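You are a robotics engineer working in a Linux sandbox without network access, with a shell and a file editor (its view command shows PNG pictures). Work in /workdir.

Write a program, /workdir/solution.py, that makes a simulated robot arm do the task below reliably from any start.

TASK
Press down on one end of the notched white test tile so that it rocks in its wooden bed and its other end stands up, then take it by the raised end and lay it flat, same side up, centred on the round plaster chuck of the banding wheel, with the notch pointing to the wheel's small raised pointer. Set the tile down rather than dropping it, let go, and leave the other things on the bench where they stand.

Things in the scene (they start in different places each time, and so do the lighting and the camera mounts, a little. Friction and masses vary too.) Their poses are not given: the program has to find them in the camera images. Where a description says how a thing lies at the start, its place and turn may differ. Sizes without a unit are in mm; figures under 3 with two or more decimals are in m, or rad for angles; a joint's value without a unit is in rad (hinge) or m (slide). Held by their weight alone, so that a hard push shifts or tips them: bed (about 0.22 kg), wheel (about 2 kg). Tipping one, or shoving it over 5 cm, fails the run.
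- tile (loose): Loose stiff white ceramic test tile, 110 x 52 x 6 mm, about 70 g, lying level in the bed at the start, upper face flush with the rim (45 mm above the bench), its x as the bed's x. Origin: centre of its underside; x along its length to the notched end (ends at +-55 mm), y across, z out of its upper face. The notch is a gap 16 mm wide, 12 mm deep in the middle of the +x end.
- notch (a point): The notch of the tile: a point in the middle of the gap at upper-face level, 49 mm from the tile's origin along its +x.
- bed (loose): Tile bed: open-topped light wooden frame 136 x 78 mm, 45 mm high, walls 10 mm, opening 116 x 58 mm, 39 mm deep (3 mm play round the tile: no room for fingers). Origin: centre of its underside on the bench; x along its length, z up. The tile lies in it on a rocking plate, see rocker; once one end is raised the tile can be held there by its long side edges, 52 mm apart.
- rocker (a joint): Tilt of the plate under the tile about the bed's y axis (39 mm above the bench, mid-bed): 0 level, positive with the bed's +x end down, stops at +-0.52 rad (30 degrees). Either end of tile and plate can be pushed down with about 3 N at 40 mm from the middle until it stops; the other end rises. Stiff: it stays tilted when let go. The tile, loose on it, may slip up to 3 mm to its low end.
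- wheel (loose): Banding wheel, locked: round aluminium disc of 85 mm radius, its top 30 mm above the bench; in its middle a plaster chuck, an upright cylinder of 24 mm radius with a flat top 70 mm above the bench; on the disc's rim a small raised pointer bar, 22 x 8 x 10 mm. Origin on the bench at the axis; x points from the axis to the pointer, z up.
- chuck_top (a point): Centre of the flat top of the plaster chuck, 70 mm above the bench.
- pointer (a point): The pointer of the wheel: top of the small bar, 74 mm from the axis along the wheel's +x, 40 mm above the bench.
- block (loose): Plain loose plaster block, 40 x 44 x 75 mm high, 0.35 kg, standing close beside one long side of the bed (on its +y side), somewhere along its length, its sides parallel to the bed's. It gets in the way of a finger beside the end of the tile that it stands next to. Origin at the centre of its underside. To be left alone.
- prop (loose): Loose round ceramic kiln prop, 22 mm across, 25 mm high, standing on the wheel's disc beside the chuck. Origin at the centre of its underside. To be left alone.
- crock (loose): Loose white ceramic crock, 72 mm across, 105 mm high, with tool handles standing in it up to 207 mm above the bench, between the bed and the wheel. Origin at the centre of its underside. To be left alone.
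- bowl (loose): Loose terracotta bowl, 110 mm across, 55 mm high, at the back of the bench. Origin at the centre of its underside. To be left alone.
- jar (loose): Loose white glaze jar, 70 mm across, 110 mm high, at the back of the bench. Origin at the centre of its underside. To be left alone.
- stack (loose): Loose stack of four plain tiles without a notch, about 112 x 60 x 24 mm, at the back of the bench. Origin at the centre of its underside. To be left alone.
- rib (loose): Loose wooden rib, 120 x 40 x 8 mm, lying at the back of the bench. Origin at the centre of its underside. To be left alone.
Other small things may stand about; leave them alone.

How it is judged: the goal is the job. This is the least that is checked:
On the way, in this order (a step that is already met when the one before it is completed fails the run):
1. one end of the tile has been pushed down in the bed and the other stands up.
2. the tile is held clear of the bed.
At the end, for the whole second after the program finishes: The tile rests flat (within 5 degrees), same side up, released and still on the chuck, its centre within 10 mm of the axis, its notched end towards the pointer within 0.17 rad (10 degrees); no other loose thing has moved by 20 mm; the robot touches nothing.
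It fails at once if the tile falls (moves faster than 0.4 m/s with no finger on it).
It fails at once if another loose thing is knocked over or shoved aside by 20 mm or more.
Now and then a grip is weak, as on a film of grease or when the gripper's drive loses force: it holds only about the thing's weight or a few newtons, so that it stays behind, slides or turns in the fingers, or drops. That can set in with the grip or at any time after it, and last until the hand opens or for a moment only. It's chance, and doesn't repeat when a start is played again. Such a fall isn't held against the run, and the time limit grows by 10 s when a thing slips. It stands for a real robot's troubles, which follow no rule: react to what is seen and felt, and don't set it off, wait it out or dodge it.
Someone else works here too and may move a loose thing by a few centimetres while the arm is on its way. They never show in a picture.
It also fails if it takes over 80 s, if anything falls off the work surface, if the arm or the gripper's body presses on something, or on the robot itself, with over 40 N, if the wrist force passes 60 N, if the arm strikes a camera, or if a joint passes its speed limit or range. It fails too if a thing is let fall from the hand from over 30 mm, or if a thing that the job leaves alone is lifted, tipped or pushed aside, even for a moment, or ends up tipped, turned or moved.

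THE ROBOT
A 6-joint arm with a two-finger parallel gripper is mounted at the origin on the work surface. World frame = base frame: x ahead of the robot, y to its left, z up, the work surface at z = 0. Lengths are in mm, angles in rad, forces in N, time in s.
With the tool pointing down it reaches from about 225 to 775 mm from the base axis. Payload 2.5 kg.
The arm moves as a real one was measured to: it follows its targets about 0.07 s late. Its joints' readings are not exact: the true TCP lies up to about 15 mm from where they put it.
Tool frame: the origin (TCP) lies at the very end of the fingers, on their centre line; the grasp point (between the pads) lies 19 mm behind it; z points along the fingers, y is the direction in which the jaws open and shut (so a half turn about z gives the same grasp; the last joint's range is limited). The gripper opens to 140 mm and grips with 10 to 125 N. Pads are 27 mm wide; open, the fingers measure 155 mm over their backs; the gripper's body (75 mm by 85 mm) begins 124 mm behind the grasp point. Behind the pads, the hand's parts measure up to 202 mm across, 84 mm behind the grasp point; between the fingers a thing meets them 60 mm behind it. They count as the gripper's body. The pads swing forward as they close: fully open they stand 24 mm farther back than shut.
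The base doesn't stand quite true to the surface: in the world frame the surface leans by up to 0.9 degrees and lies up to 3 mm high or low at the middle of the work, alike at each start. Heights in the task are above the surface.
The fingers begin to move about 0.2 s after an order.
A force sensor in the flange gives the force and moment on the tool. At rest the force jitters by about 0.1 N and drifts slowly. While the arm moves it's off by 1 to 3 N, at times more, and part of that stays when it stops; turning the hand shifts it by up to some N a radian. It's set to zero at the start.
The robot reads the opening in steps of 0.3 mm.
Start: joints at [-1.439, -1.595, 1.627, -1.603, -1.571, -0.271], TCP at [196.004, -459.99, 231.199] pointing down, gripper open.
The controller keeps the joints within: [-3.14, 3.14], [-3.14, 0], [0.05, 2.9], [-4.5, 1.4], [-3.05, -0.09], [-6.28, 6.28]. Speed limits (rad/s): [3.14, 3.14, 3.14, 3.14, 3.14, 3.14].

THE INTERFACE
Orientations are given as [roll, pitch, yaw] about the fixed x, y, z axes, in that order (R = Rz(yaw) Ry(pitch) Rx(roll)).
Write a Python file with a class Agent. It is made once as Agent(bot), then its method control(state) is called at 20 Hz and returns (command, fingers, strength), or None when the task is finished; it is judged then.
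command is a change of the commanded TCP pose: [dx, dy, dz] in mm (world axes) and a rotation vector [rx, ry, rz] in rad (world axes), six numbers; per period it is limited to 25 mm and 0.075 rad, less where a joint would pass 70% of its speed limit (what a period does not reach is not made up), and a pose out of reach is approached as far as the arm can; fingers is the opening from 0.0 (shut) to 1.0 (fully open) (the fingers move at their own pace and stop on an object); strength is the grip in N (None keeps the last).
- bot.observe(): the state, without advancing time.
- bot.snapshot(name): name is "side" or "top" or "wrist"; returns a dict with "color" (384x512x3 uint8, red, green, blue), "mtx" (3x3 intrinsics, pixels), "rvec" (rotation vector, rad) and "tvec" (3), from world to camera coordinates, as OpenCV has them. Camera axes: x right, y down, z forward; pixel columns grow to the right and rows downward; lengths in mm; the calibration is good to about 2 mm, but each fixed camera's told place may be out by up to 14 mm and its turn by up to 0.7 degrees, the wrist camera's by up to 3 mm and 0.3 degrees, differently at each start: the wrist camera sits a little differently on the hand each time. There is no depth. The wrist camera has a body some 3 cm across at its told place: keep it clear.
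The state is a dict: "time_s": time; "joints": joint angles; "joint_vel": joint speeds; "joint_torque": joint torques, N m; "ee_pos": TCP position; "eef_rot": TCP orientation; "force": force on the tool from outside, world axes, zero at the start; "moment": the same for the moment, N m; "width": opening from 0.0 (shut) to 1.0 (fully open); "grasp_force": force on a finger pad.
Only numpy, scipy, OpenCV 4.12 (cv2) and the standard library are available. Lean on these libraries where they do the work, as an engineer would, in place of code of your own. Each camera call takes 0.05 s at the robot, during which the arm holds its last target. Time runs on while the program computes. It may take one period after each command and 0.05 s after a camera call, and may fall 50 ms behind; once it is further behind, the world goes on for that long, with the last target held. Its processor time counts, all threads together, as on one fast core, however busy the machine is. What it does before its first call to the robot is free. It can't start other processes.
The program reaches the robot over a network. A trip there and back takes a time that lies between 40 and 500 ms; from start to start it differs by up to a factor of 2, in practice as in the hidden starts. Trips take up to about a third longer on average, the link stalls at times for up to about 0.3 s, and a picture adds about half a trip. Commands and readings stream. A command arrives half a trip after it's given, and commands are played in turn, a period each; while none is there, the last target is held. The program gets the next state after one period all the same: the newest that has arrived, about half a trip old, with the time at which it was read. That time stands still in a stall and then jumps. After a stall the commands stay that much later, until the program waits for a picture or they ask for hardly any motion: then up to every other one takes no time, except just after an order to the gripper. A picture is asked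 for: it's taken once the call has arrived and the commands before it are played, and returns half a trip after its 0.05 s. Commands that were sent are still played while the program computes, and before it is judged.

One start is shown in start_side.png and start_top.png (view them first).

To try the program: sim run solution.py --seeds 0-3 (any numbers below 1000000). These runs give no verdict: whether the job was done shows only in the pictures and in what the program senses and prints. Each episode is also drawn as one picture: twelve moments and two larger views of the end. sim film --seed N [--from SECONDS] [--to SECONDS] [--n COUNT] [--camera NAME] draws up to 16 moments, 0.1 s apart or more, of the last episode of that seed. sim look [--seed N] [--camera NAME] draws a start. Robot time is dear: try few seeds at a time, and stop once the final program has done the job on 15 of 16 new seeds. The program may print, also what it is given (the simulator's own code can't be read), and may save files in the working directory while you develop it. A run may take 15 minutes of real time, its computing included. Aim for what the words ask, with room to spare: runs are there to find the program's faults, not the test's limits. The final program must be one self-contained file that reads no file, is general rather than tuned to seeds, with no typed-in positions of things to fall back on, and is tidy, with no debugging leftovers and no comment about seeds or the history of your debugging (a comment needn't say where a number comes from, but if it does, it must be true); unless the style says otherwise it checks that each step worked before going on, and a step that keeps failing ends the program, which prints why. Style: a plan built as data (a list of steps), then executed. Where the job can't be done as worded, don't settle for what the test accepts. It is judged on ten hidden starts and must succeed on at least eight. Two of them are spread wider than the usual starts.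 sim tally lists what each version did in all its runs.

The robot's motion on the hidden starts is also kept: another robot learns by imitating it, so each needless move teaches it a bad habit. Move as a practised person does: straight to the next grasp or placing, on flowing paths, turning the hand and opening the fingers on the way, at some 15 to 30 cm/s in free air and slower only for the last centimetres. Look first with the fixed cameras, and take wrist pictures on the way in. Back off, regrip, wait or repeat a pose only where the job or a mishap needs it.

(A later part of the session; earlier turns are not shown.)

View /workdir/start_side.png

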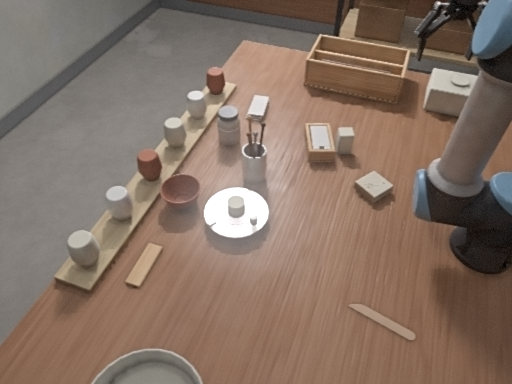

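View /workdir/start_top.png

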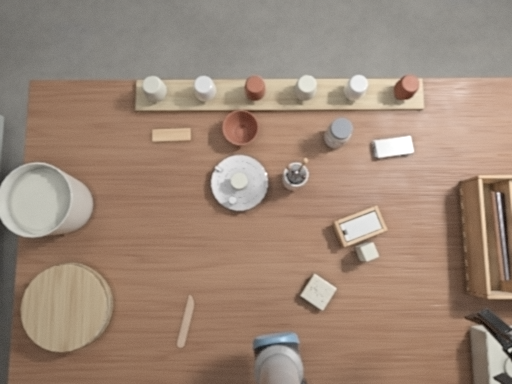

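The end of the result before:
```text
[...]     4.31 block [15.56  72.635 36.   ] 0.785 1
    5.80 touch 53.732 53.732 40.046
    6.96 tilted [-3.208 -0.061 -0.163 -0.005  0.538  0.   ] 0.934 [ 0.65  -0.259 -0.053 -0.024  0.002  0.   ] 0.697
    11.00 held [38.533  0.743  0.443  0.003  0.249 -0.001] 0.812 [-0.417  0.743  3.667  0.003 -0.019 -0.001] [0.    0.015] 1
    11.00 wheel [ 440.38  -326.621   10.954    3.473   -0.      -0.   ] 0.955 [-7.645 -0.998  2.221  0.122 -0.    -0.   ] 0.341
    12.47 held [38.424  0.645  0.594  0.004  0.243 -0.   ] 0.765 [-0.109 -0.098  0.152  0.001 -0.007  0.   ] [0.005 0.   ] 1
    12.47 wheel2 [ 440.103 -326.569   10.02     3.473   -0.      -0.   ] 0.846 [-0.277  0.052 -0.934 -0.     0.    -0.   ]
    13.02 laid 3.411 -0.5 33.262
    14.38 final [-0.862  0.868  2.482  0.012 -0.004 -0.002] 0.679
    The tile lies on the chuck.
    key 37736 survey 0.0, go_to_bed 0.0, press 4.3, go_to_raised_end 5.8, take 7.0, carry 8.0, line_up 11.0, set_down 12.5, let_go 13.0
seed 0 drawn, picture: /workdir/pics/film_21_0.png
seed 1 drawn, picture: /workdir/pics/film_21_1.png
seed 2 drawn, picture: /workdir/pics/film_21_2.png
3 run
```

```bash
cd /workdir/dev; cat > show.py <<'E'
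import sys
from util import *
rows=[]
for s in sys.argv[1:]:
    log,sh=run(int(s))
    w=[cv2.resize(x[2]['color'][60:300,146:386,::-1],None,fx=1.5,fy=1.5,interpolation=cv2.INTER_CUBIC) for x in sh if x[1]=='wrist'][1:]
    w=(w+[w[0]*0]*10)[:5 if len(w)<=5 else 10]
    rows+=[np.hstack(w[i:i+5]) for i in range(0,len(w),5)]
cv2.imwrite('../pics/a.png',np.vstack(rows))
E
python3 show.py 0 1 2; python3 - <<'E'
from util import *
for s in (2,0):
  log,sh=run(s)
  for i,(tag,st,p,o) in enumerate(log):
    if tag in('press',) and p[2]<55 or tag=='go_to_raised_end' and st['ee_pos'][2]<50 or tag in('set_down',) or tag=='let_go' and st['width']*140<60: print(tag,round(st['time_s'],2),st['ee_pos'],round(p[2],1),st['force'],round(st['width']*140,1),round(st['grasp_force'],1))
E
```

View /workdir/pics/a.png

```text
press 5.24 [425.438 198.662  63.942] 54.2 [-1.457 -0.525 -0.699] 0.0 0.0
press 5.3 [425.479 198.674  60.838] 52.7 [-1.584 -0.225 -0.654] 0.0 0.0
press 5.35 [425.523 198.682  58.861] 51.2 [-1.684 -0.504  0.161] 0.0 0.0
press 5.4 [425.579 198.709  57.263] 49.7 [-1.706 -0.198  0.407] 0.0 0.0
press 5.45 [425.584 198.702  55.758] 48.2 [-1.285 -0.965  0.062] 0.0 0.0
press 5.48 [425.594 198.711  54.769] 46.7 [-1.685 -0.09   0.089] 0.0 0.0
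press 5.54 [425.692 198.712  53.142] 45.2 [-3.659 -1.385  6.077] 0.0 2.8
press 5.6 [425.773 198.693  51.519] 43.7 [-3.22  -1.215  6.218] 0.0 3.0
press 5.65 [425.778 198.665  50.067] 42.2 [-3.46  -1.723  5.698] 0.0 3.1
press 5.69 [425.719 198.615  48.765] 40.7 [-3.296 -2.057  6.016] 0.0 3.1
press 5.75 [425.716 198.614  47.035] 40.0 [-3.212 -2.912  5.893] 0.0 3.0
go_to_raised_end 5.8 [425.745 198.632  45.531] 41.0 [-2.689 -2.097  5.929] 0.0 2.9
go_to_raised_end 5.85 [425.854 198.665  44.095] 43.9 [-2.423 -2.12   5.938] 0.0 2.7
go_to_raised_end 5.88 [425.895 198.696  43.119] 48.7 [-1.733 -2.112  5.8  ] 0.0 2.7
go_to_raised_end 5.94 [425.854 198.69   41.454] 55.5 [-2.851 -1.356  5.062] 0.0 2.6
go_to_raised_end 6.01 [425.603 198.634  40.631] 64.1 [-2.371 -1.464  3.448] 0.0 1.9
go_to_raised_end 6.04 [425.476 198.633  41.17 ] 72.3 [-1.322 -0.304 -0.918] 0.0 0.0
go_to_raised_end 6.09 [425.344 198.654  43.509] 79.6 [-1.998 -0.576 -1.282] 0.0 0.0
go_to_raised_end 6.15 [425.278 198.636  48.766] 85.7 [-1.421  0.224 -1.472] 0.0 0.0
set_down 12.21 [ 475.35  -314.055  112.568] 95.0 [-0.416 -1.766 -0.208] 49.3 40.9
set_down 12.53 [ 475.318 -313.842   95.867] 92.1 [-1.194 -1.1   -0.254] 49.3 40.9
set_down 12.57 [ 475.362 -313.849   95.904] 87.3 [-1.148 -0.972 -0.708] 49.3 40.9
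set_down 12.62 [ 475.359 -313.867   95.94 ] 81.8 [-1.448 -0.784 -0.195] 49.3 40.9
set_down 12.67 [ 475.422 -313.89    95.688] 77.6 [-1.639 -1.085 -0.004] 49.3 40.9
set_down 12.72 [ 475.446 -313.957   94.323] 74.5 [-0.991 -0.834  0.986] 49.3 40.9
set_down 12.78 [ 475.503 -314.069   90.614] 72.2 [-0.668  0.444  0.628] 49.3 40.9
set_down 12.82 [ 475.381 -314.073   85.746] 71.2 [-1.42   0.151  0.661] 49.3 40.9
set_down 12.87 [ 475.15  -313.992   81.498] 70.7 [-1.719  0.764 -0.033] 49.3 40.9
set_down 12.93 [ 474.963 -313.906   76.691] 70.2 [-1.971 -0.743 -0.746] 49.3 40.9
set_down 12.96 [ 474.997 -313.959   74.714] 69.7 [ 0.787  3.667 16.971] 49.3 42.3
let_go 13.02 [ 475.429 -314.436   73.618] 69.7 [-2.401  6.003 33.244] 49.3 43.3
let_go 13.07 [ 475.698 -314.722   73.291] 69.7 [-2.666  5.943 32.539] 49.3 43.2
let_go 13.12 [ 475.793 -314.769   73.014] 69.7 [-2.066  5.425 32.453] 49.3 43.3
let_go 13.17 [ 475.836 -314.808   72.726] 69.7 [-2.107  5.363 31.227] 49.3 43.2
let_go 13.22 [ 475.922 -314.847   72.314] 69.7 [-1.557  5.323 33.181] 49.3 43.4
let_go 13.27 [ 475.963 -314.837   72.21 ] 69.7 [-1.36   5.179 32.226] 49.3 43.3
let_go 13.32 [ 475.97  -314.845   72.19 ] 69.7 [-1.436  5.193 32.443] 49.3 43.4
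let_go 13.38 [ 475.981 -314.843   72.21 ] 69.7 [-0.433  2.069 23.175] 50.4 28.1
let_go 13.41 [ 475.797 -314.571   71.481] 69.7 [-1.213 -0.869 -0.625] 57.3 0.0
press 5.26 [553.146 309.659  61.653] 53.8 [-5.014 -2.978  0.032] 0.0 0.0
press 5.31 [553.234 309.69   59.783] 52.3 [-4.704 -2.639 -1.062] 0.0 0.0
press 5.36 [553.241 309.696  58.212] 50.8 [-5.332 -2.019  0.522] 0.0 0.0
press 5.4 [553.249 309.706  56.981] 49.3 [-5.529 -1.807 -0.587] 0.0 0.0
press 5.46 [553.279 309.707  55.266] 47.8 [-5.634 -2.924  0.266] 0.0 0.0
press 5.5 [553.292 309.727  54.05 ] 46.3 [-5.557 -2.758  2.08 ] 0.0 1.3
press 5.55 [553.509 309.728  52.825] 44.8 [-5.245 -2.734  6.171] 0.0 2.6
press 5.6 [553.671 309.757  51.524] 43.3 [-5.039 -2.884  5.707] 0.0 2.8
press 5.66 [553.806 309.786  49.9  ] 41.8 [-3.488 -2.558  5.703] 0.0 2.9
press 5.71 [553.889 309.791  48.459] 41.1 [-3.082 -3.357  5.892] 0.0 2.9
go_to_raised_end 5.75 [553.91  309.765  47.225] 42.0 [-3.327 -2.895  5.811] 0.0 2.9
go_to_raised_end 5.8 [553.897 309.762  45.732] 44.9 [-4.01  -2.446  5.49 ] 0.0 2.8
go_to_raised_end 5.86 [553.83  309.783  43.937] 49.7 [-3.78  -2.2    5.485] 0.0 2.7
go_to_raised_end 5.9 [553.808 309.785  42.77 ] 56.5 [-3.817 -2.898  5.325] -0.0 2.6
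go_to_raised_end 5.95 [553.717 309.781  41.964] 65.1 [-3.039 -2.377  3.596] -0.0 2.4
go_to_raised_end 6.01 [553.422 309.712  42.649] 73.3 [-5.187 -1.922 -0.919] -0.0 0.0
go_to_raised_end 6.06 [553.063 309.602  45.073] 80.6 [-4.873 -2.113 -1.557] -0.0 0.0
go_to_raised_end 6.11 [552.98  309.617  49.697] 86.7 [-5.186 -2.154 -1.151] -0.0 0.0
set_down 12.21 [ 597.589 -263.027  115.881] 100.3 [ 1.931 -2.055 -0.586] 49.3 40.7
set_down 12.52 [ 597.499 -262.83   101.063] 97.5 [ 2.225 -1.063 -1.96 ] 49.3 40.7
set_down 12.57 [ 597.543 -262.822  101.154] 92.9 [ 2.069 -0.884 -1.789] 49.3 40.7
set_down 12.62 [ 597.531 -262.838  101.153] 87.5 [ 2.231 -1.159 -1.468] 49.3 40.7
set_down 12.68 [ 597.58  -262.71   100.901] 83.3 [ 1.939 -1.269 -1.361] 49.3 40.7
set_down 12.72 [ 597.594 -262.407  100.007] 80.1 [ 1.831 -1.334 -1.08 ] 49.3 40.7
set_down 12.78 [ 597.479 -261.308   96.759] 77.8 [ 2.162 -0.907 -1.232] 49.3 40.7
set_down 12.81 [ 597.301 -260.386   93.872] 76.8 [ 1.98  -0.495 -0.729] 49.3 40.7
set_down 12.87 [ 596.844 -258.748   87.959] 76.3 [ 1.343 -1.309 -1.938] 49.3 40.7
set_down 12.93 [ 596.533 -257.825   82.905] 75.8 [ 2.076 -1.64  -2.39 ] 49.3 40.7
set_down 12.97 [ 596.443 -257.61    79.726] 75.3 [ 2.611 -1.529 -1.666] 49.3 40.7
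let_go 13.02 [ 596.538 -257.653   78.026] 75.3 [1.704 0.508 6.526] 49.3 41.4
let_go 13.07 [ 596.976 -257.997   77.585] 75.3 [ 0.841  1.623 12.174] 49.3 41.6
let_go 13.11 [ 597.113 -258.087   77.505] 75.3 [ 0.306  2.009 13.281] 49.3 41.7
let_go 13.17 [ 597.271 -258.207   77.349] 75.3 [-0.42   2.463 15.962] 49.3 41.8
let_go 13.22 [ 597.37  -258.271   77.186] 75.3 [-0.785  2.119 17.469] 49.3 42.0
let_go 13.28 [ 597.413 -258.291   77.205] 75.3 [-0.719  2.348 16.784] 49.3 42.0
let_go 13.31 [ 597.428 -258.268   77.206] 75.3 [-0.627  2.333 16.922] 49.3 42.0
let_go 13.38 [ 597.419 -258.28    77.226] 75.3 [ 0.923  0.128 14.042] 50.4 28.1
let_go 13.42 [ 597.092 -257.992   76.496] 76.2 [ 1.495 -0.203 -1.236] 59.3 0.0
```

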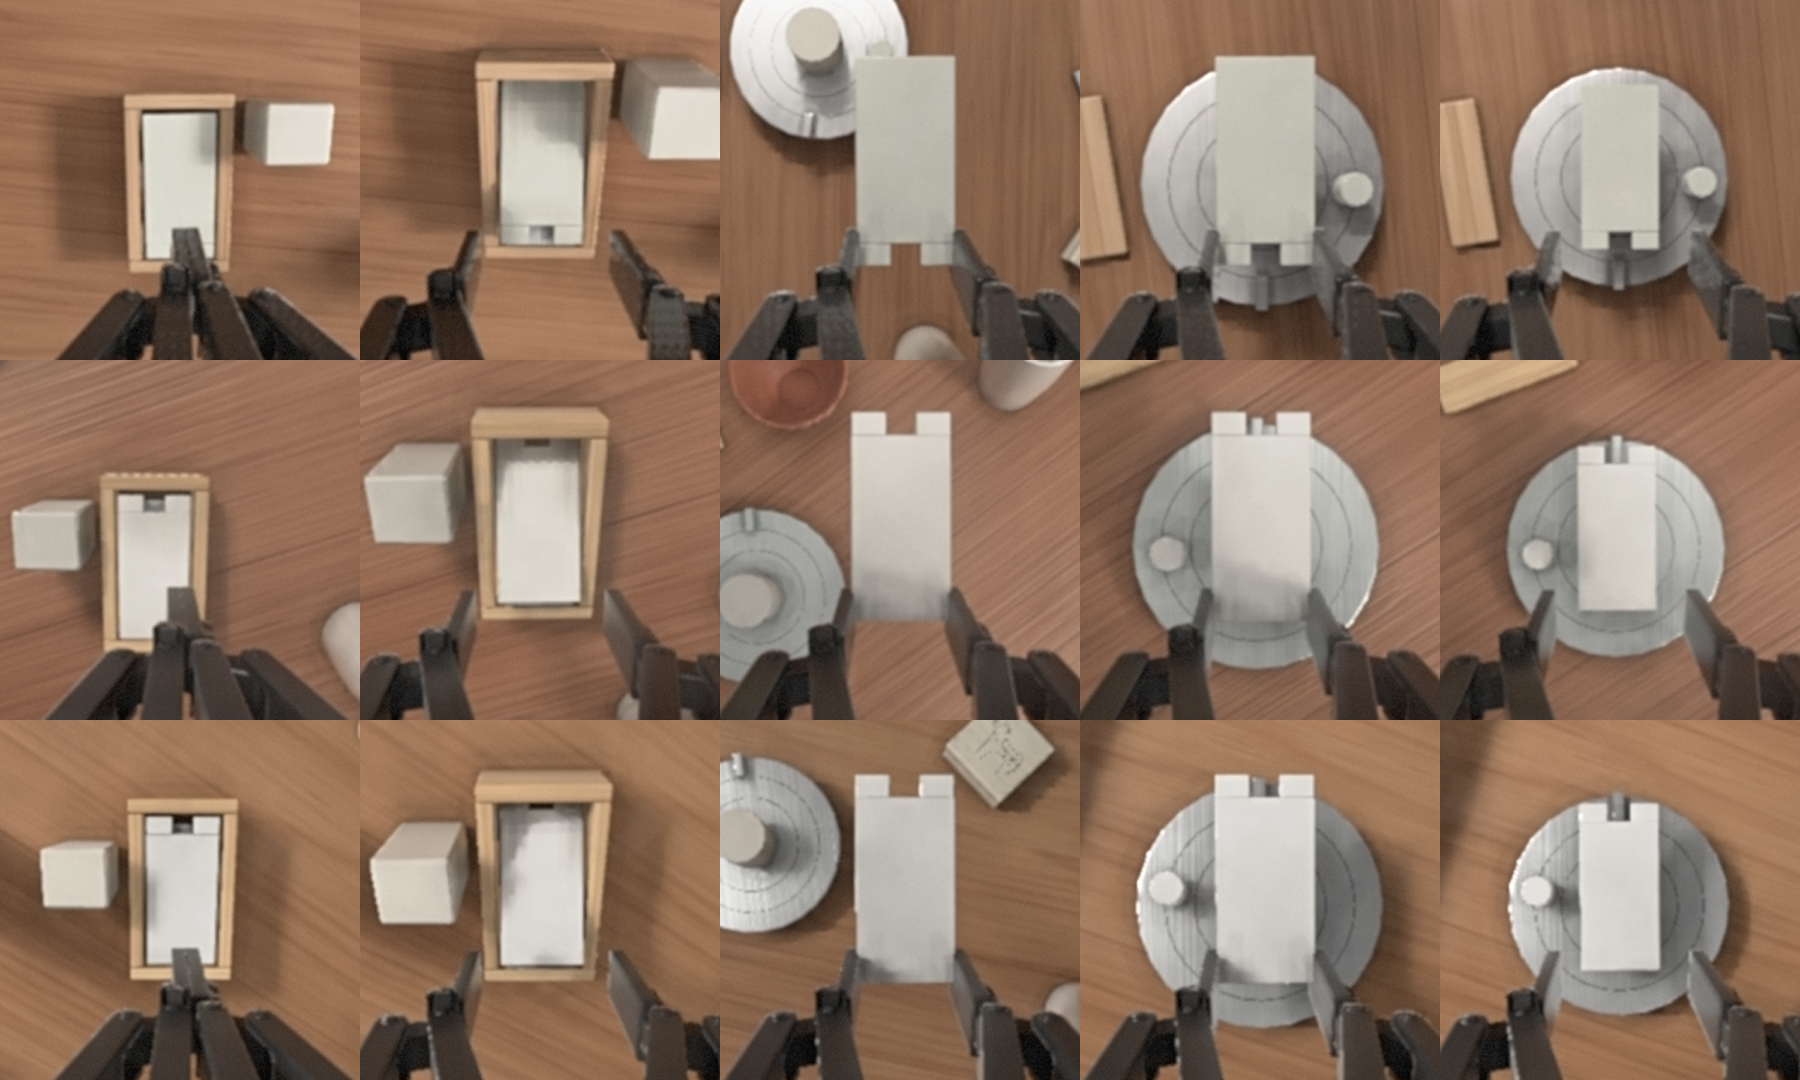

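```bash
cd /workdir/dev; cat > lib.py <<'E'
from util import *
exec(open('/workdir/dev/part1.py').read()+open('/workdir/dev/part2.py').read()+open('/workdir/dev/part3.py').read())
def views(sh):
    tag,n,d,st,m=sh; told=View.of(d); hand=np.linalg.inv(told.extrinsic)@m['told_mount']
    ih=View(told.image,m['lens'],m['mount'])
    for p in finger_parts(st['width']*140): ih.hide(p)
    iw=View(told.image,m['lens'],m['mount']@np.linalg.inv(hand)); iw.hidden=ih.hidden.copy()
    return iw,ih,pose_of(hand)
def draw(v,pts,crop=(60,300,146,386),k=3,mask=True):
    im=v.image[...,::-1].astype('u1').copy()
    if mask: im[v.hidden>0,2]//=2
    im=cv2.resize(im[crop[0]:crop[1],crop[2]:crop[3]],None,fx=k,fy=k,interpolation=cv2.INTER_CUBIC)
    for q in v.project(pts): cv2.circle(im,tuple(int(x) for x in (q-[crop[2],crop[0]]+.5)*k),1,(0,0,255),-1)
    return im
E
cat > t5.py <<'E'
from lib import *
ims=[]
for s in (0,1,2):
    log,sh=run(s)
    x=[x for x in sh if x[0]=='carry'][0]; iw,ih,h=views(x); held=x[4]['held']
    f=fit_edges(ih,TILE_EDGES,held,(3,1,3,.01,.05,.01),(5,3,2),either_way=True)
    g=fit_edges(ih,TILE_EDGES,held,(3,1,3,.01,.05,.01),(10,5,3,2))
    print(held,f,g,sep='\n')
    ims.append(np.vstack([draw(ih,apply(frame(p),TILE_EDGES[:,0]),(80,260,190,340),4) for p in(held,g.pose)]))
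cv2.imwrite('../pics/a.png',np.hstack(ims))
E
python3 t5.py
```

View /workdir/pics/a.png

```text
[38.983  0.    -2.755  0.     0.251  0.   ]
Fit(pose=array([38.858,  0.295, -3.244,  0.002,  0.243, -0.   ]), support=np.float64(0.5542168674698795))
Fit(pose=array([47.629,  0.293, -5.596,  0.002,  0.234,  0.001]), support=np.float64(0.8977272727272727))
[38.949  0.    -3.245  0.     0.27   0.   ]
Fit(pose=array([38.325, -0.181, -2.331, -0.001,  0.264,  0.001]), support=np.float64(0.8313253012048193))
Fit(pose=array([36.426, -0.21 , -2.069,  0.   ,  0.263,  0.   ]), support=np.float64(0.7804878048780488))
[38.95   0.    -3.224  0.     0.269  0.   ]
Fit(pose=array([38.533,  0.743,  0.443,  0.003,  0.249, -0.001]), support=np.float64(0.8125))
Fit(pose=array([36.73 ,  0.757,  0.946,  0.003,  0.25 , -0.001]), support=np.float64(0.7777777777777778))
```

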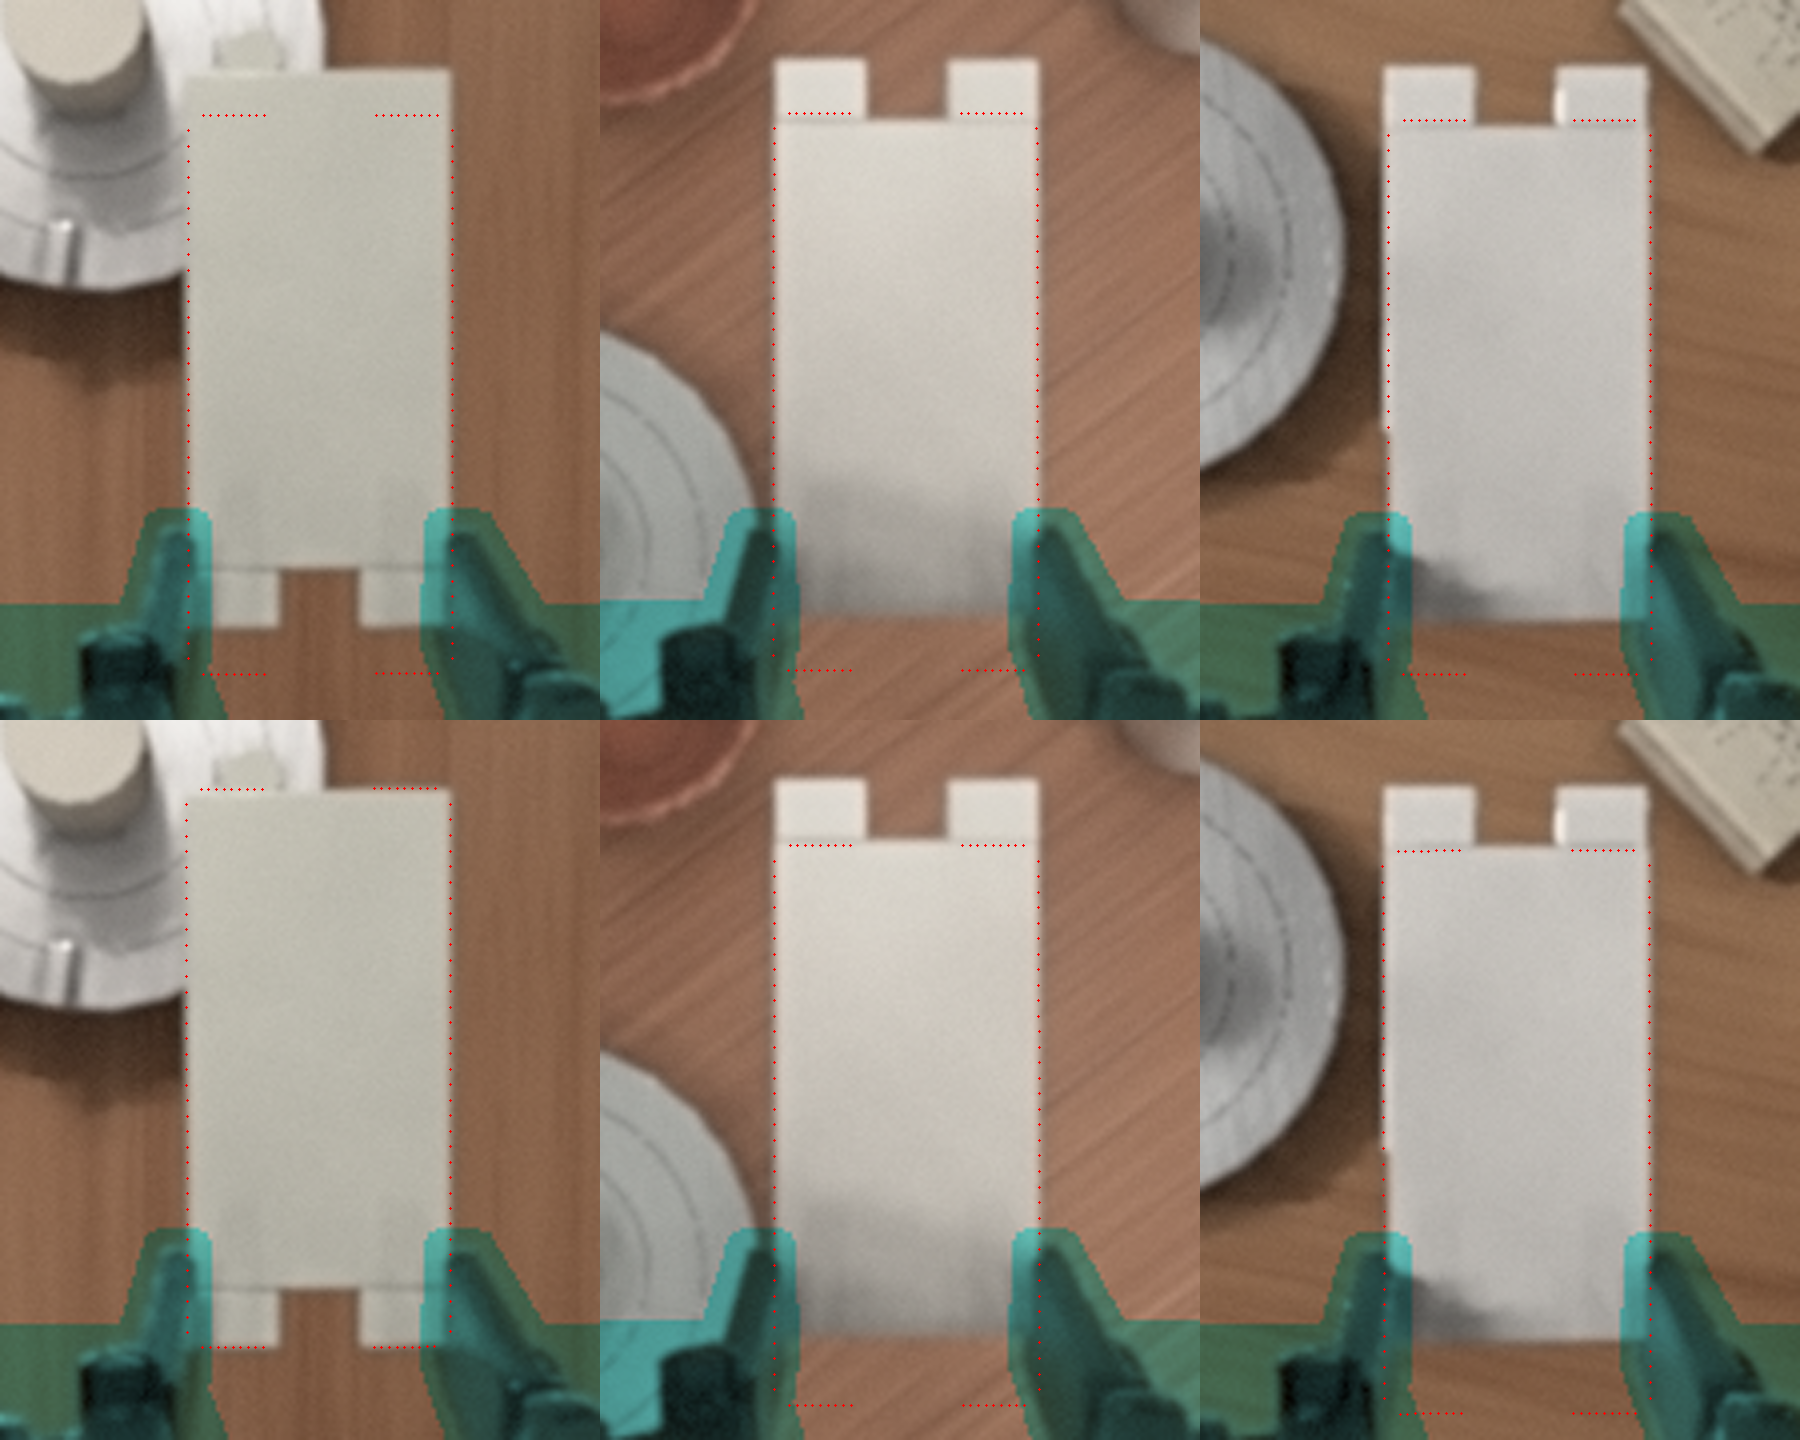

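```bash
cd /workdir/dev; python3 - <<'E'
s=open('part1.py').read()
a=s.index('TILE_EDGES = np.conc'); b=s.index('BLOCK_EDGES =')
s=s[:a]+'''def tile_outline(notch):
    """The edges of the tile's upper face; with notch = 0 only those that it has either way round."""
    edges = [edge((-52, 26 * side, 6), (52, 26 * side, 6), (0, side, 0)) for side in (1, -1)]
    for end in (1, -1):
        edges += [edge((55 * end, 11 * side, 6), (55 * end, 23 * side, 6), (end, 0, 0), 2) for side in (1, -1)]
        if notch:
            x = 43 * end if end == notch else 55 * end
            edges.append(edge((x, -5, 6), (x, 5, 6), (end, 0, 0), 1.5))
    return np.concatenate(edges)


'''+s[b:]
a=s.index('def fit_tile'); b=s.index('def tile_guesses')
s=s[:a]+'''def fit_tile(view, outline, guess, spread, reach, either_way=False):
    """Fit the long edges, slide the tile lengthwise to where its ends show best, then fit it all."""
    is_end = outline[:, 2, 0] != outline[:, 0, 0]
    pose, _ = fit_edges(view, outline[~is_end], guess, spread, (reach, 3), pallor, either_way)
    slides = np.arange(-20.0, 20.1)
    ends = outline[is_end]
    points = ends[:, 0] + slides[:, None, None] * [1, 0, 0]
    outward = (ends[:, 2] - ends[:, 0]) * max(np.linalg.norm(view.centre - pose[:3]) / view.mtx[0, 0], 1) * 1.5
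    inner, outer = (pallor(view.colors(apply(frame(pose), points + k * outward))) for k in (-1, 1))
    fall = abs(inner - outer) if either_way else np.maximum(inner - outer, 0)
    score = (np.sqrt(fall) * view.sees(apply(frame(pose), points))).sum(1)
    return fit_edges(view, outline, shifted(pose, slides[score.argmax()]), spread, (3, 2, 2), blueness, either_way)


'''+s[b:]
s=s.replace("fit_tile(view, guess, (10, 10, FIXED, 0.2, FIXED, FIXED), (5, 3, 2), pallor)","fit_tile(view, tile_outline(0), guess, (10, 10, FIXED, 0.2, FIXED, FIXED), 5)")
open('part1.py','w').write(s)
E
cat > t5.py <<'E'
from lib import *
for s in range(12):
    v=View.of(load(s)['top']); bed=find_bed(v,(520,0),(300,520)); print(s,bed[[0,1,3]],notch_contrast(v,bed),find_block(v,bed))
rows=[]
for s in (0,1,2):
    log,sh=run(s); ims=[]
    for x in sh[2:-1]:
        iw,ih,h=views(x); m=x[4]; o=tile_outline(int(m['notch'])); v=iw
        if x[0]=='go_to_bed':
            g=tile_guesses(iw,m['bed'][:2],(80,80),39,1)[0]; g[3]=h[3]+wrap(2*(g[3]-h[3]))/2
            f=fit_tile(iw,o,g,(10,10,10,.2,.01,.01),10); r=f.pose
        elif x[0]=='go_to_raised_end':
            o=o[o[:,0,0]<35]; f=fit_tile(iw,o,m['tile'],(2,2,.7,.05,.05,FIXED),5); r=relative(f.pose,m['bed']); r2=relative(f.pose,shifted(m['bed'],pitch=f.pose[4])); print(r2)
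        elif x[0]=='let_go':
            goal=m['wheel']+[0,0,70,0 if m['notch']>0 else np.pi,0,0]; f=fit_tile(iw,o,goal,(5,5,5,.1,.02,.02),6,True); r=relative(f.pose,goal)
        else:
            v=ih; f=fit_tile(ih,o,m['held'],(3,1,3,.01,.05,.01),5,True); r=f.pose
        print(s,x[0],r,round(f.support,2),notch_contrast(v,f.pose))
        ims.append(draw(v,apply(frame(f.pose),o[:,0]),(80,260,205,325),3,False))
    rows.append(np.hstack(ims))
cv2.imwrite('../pics/a.png',np.vstack(rows))
E
python3 t5.py
```

View /workdir/pics/a.png

```text
0 [520.998 307.588   3.24 ] [0.653 0.   ] (array([-42.557,  76.12 ,  36.   ]), np.float32(0.6159481))
1 [ 491.124 -156.46     2.819] [0.337 0.   ] (array([27.158, 70.364, 36.   ]), np.float32(0.5706002))
2 [465.344 223.08    3.718] [0.648 0.001] (array([16.06 , 74.102, 36.   ]), np.float32(0.7409409))
3 [ 564.666 -345.262    0.519] [0.58  0.009] (array([ 9.304, 78.376, 36.   ]), np.float32(0.50784206))
4 [501.058 341.955   3.635] [0.612 0.01 ] (array([25.805, 78.644, 36.   ]), np.float32(0.54349047))
5 [ 465.066 -236.642    4.925] [0.59 0.  ] (array([41.052, 77.718, 36.   ]), np.float32(0.5506874))
6 [597.468 308.468   5.49 ] [0.395 0.   ] (array([43.969, 78.403, 36.   ]), np.float32(0.5361803))
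7 [ 556.214 -301.423    4.559] [0.316 0.   ] (array([-4.956, 74.328, 36.   ]), np.float32(0.43480995))
8 [490.648 209.279   1.801] [0.644 0.   ] (array([-33.556,  78.151,  36.   ]), np.float32(0.62732935))
9 [ 622.329 -235.449    1.731] [0.553 0.004] (array([29.408, 81.106, 36.   ]), np.float32(0.5163977))
10 [564.969 192.417   4.073] [0.683 0.   ] (array([22.786, 77.451, 36.   ]), np.float32(0.6428615))
11 [557.611 277.055   3.327] [0.589 0.   ] (array([-10.564,  75.945,  36.   ]), np.float32(0.51750696))
0 go_to_bed [514.503 305.5    48.594   0.109  -0.001  -0.   ] 1.0 [0.   0.12]
[ 7.515 -0.003  0.041 -0.015  0.     0.008]
0 go_to_raised_end [ 6.659 -0.003 -3.483 -0.017  0.487  0.   ] 0.96 [0.    0.053]
0 carry [47.491  0.298 -5.718  0.003  0.224  0.   ] 0.88 [0.    0.561]
0 line_up [47.208  0.213 -6.067  0.007  0.204  0.   ] 0.93 [0.    0.494]
0 let_go [16.122  0.912  1.852 -0.001  0.005 -0.001] 0.71 [0. 0.]
1 go_to_bed [ 505.15  -179.787   50.864    2.816    0.001    0.   ] 1.0 [0.394 0.   ]
[ 7.88  -0.187 -0.166  0.005  0.    -0.003]
1 go_to_raised_end [ 6.62  -0.187 -4.278  0.006  0.553  0.   ] 1.0 [0.048 0.   ]
1 carry [49.284 -0.218 -5.867  0.     0.267  0.   ] 0.99 [0.548 0.058]
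1 line_up [49.065 -0.336 -6.782 -0.     0.254  0.002] 0.88 [0.302 0.084]
1 let_go [10.926  0.702  3.739  0.006 -0.008 -0.001] 0.96 [0.168 0.   ]
2 go_to_bed [458.324 219.767  47.713  -2.57    0.002   0.001] 1.0 [0.702 0.456]
[ 7.331  0.003 -0.749 -0.003  0.     0.002]
2 go_to_raised_end [ 5.9    0.003 -4.414 -0.003  0.541  0.   ] 1.0 [0.    0.101]
2 carry [49.452  0.555 -4.459  0.007  0.265 -0.   ] 0.96 [0.578 0.   ]
2 line_up [49.351  0.456 -4.531  0.01   0.248 -0.   ] 1.0 [0.475 0.085]
2 let_go [11.472  1.06   4.352  0.009 -0.004  0.   ] 1.0 [0.382 0.   ]
```

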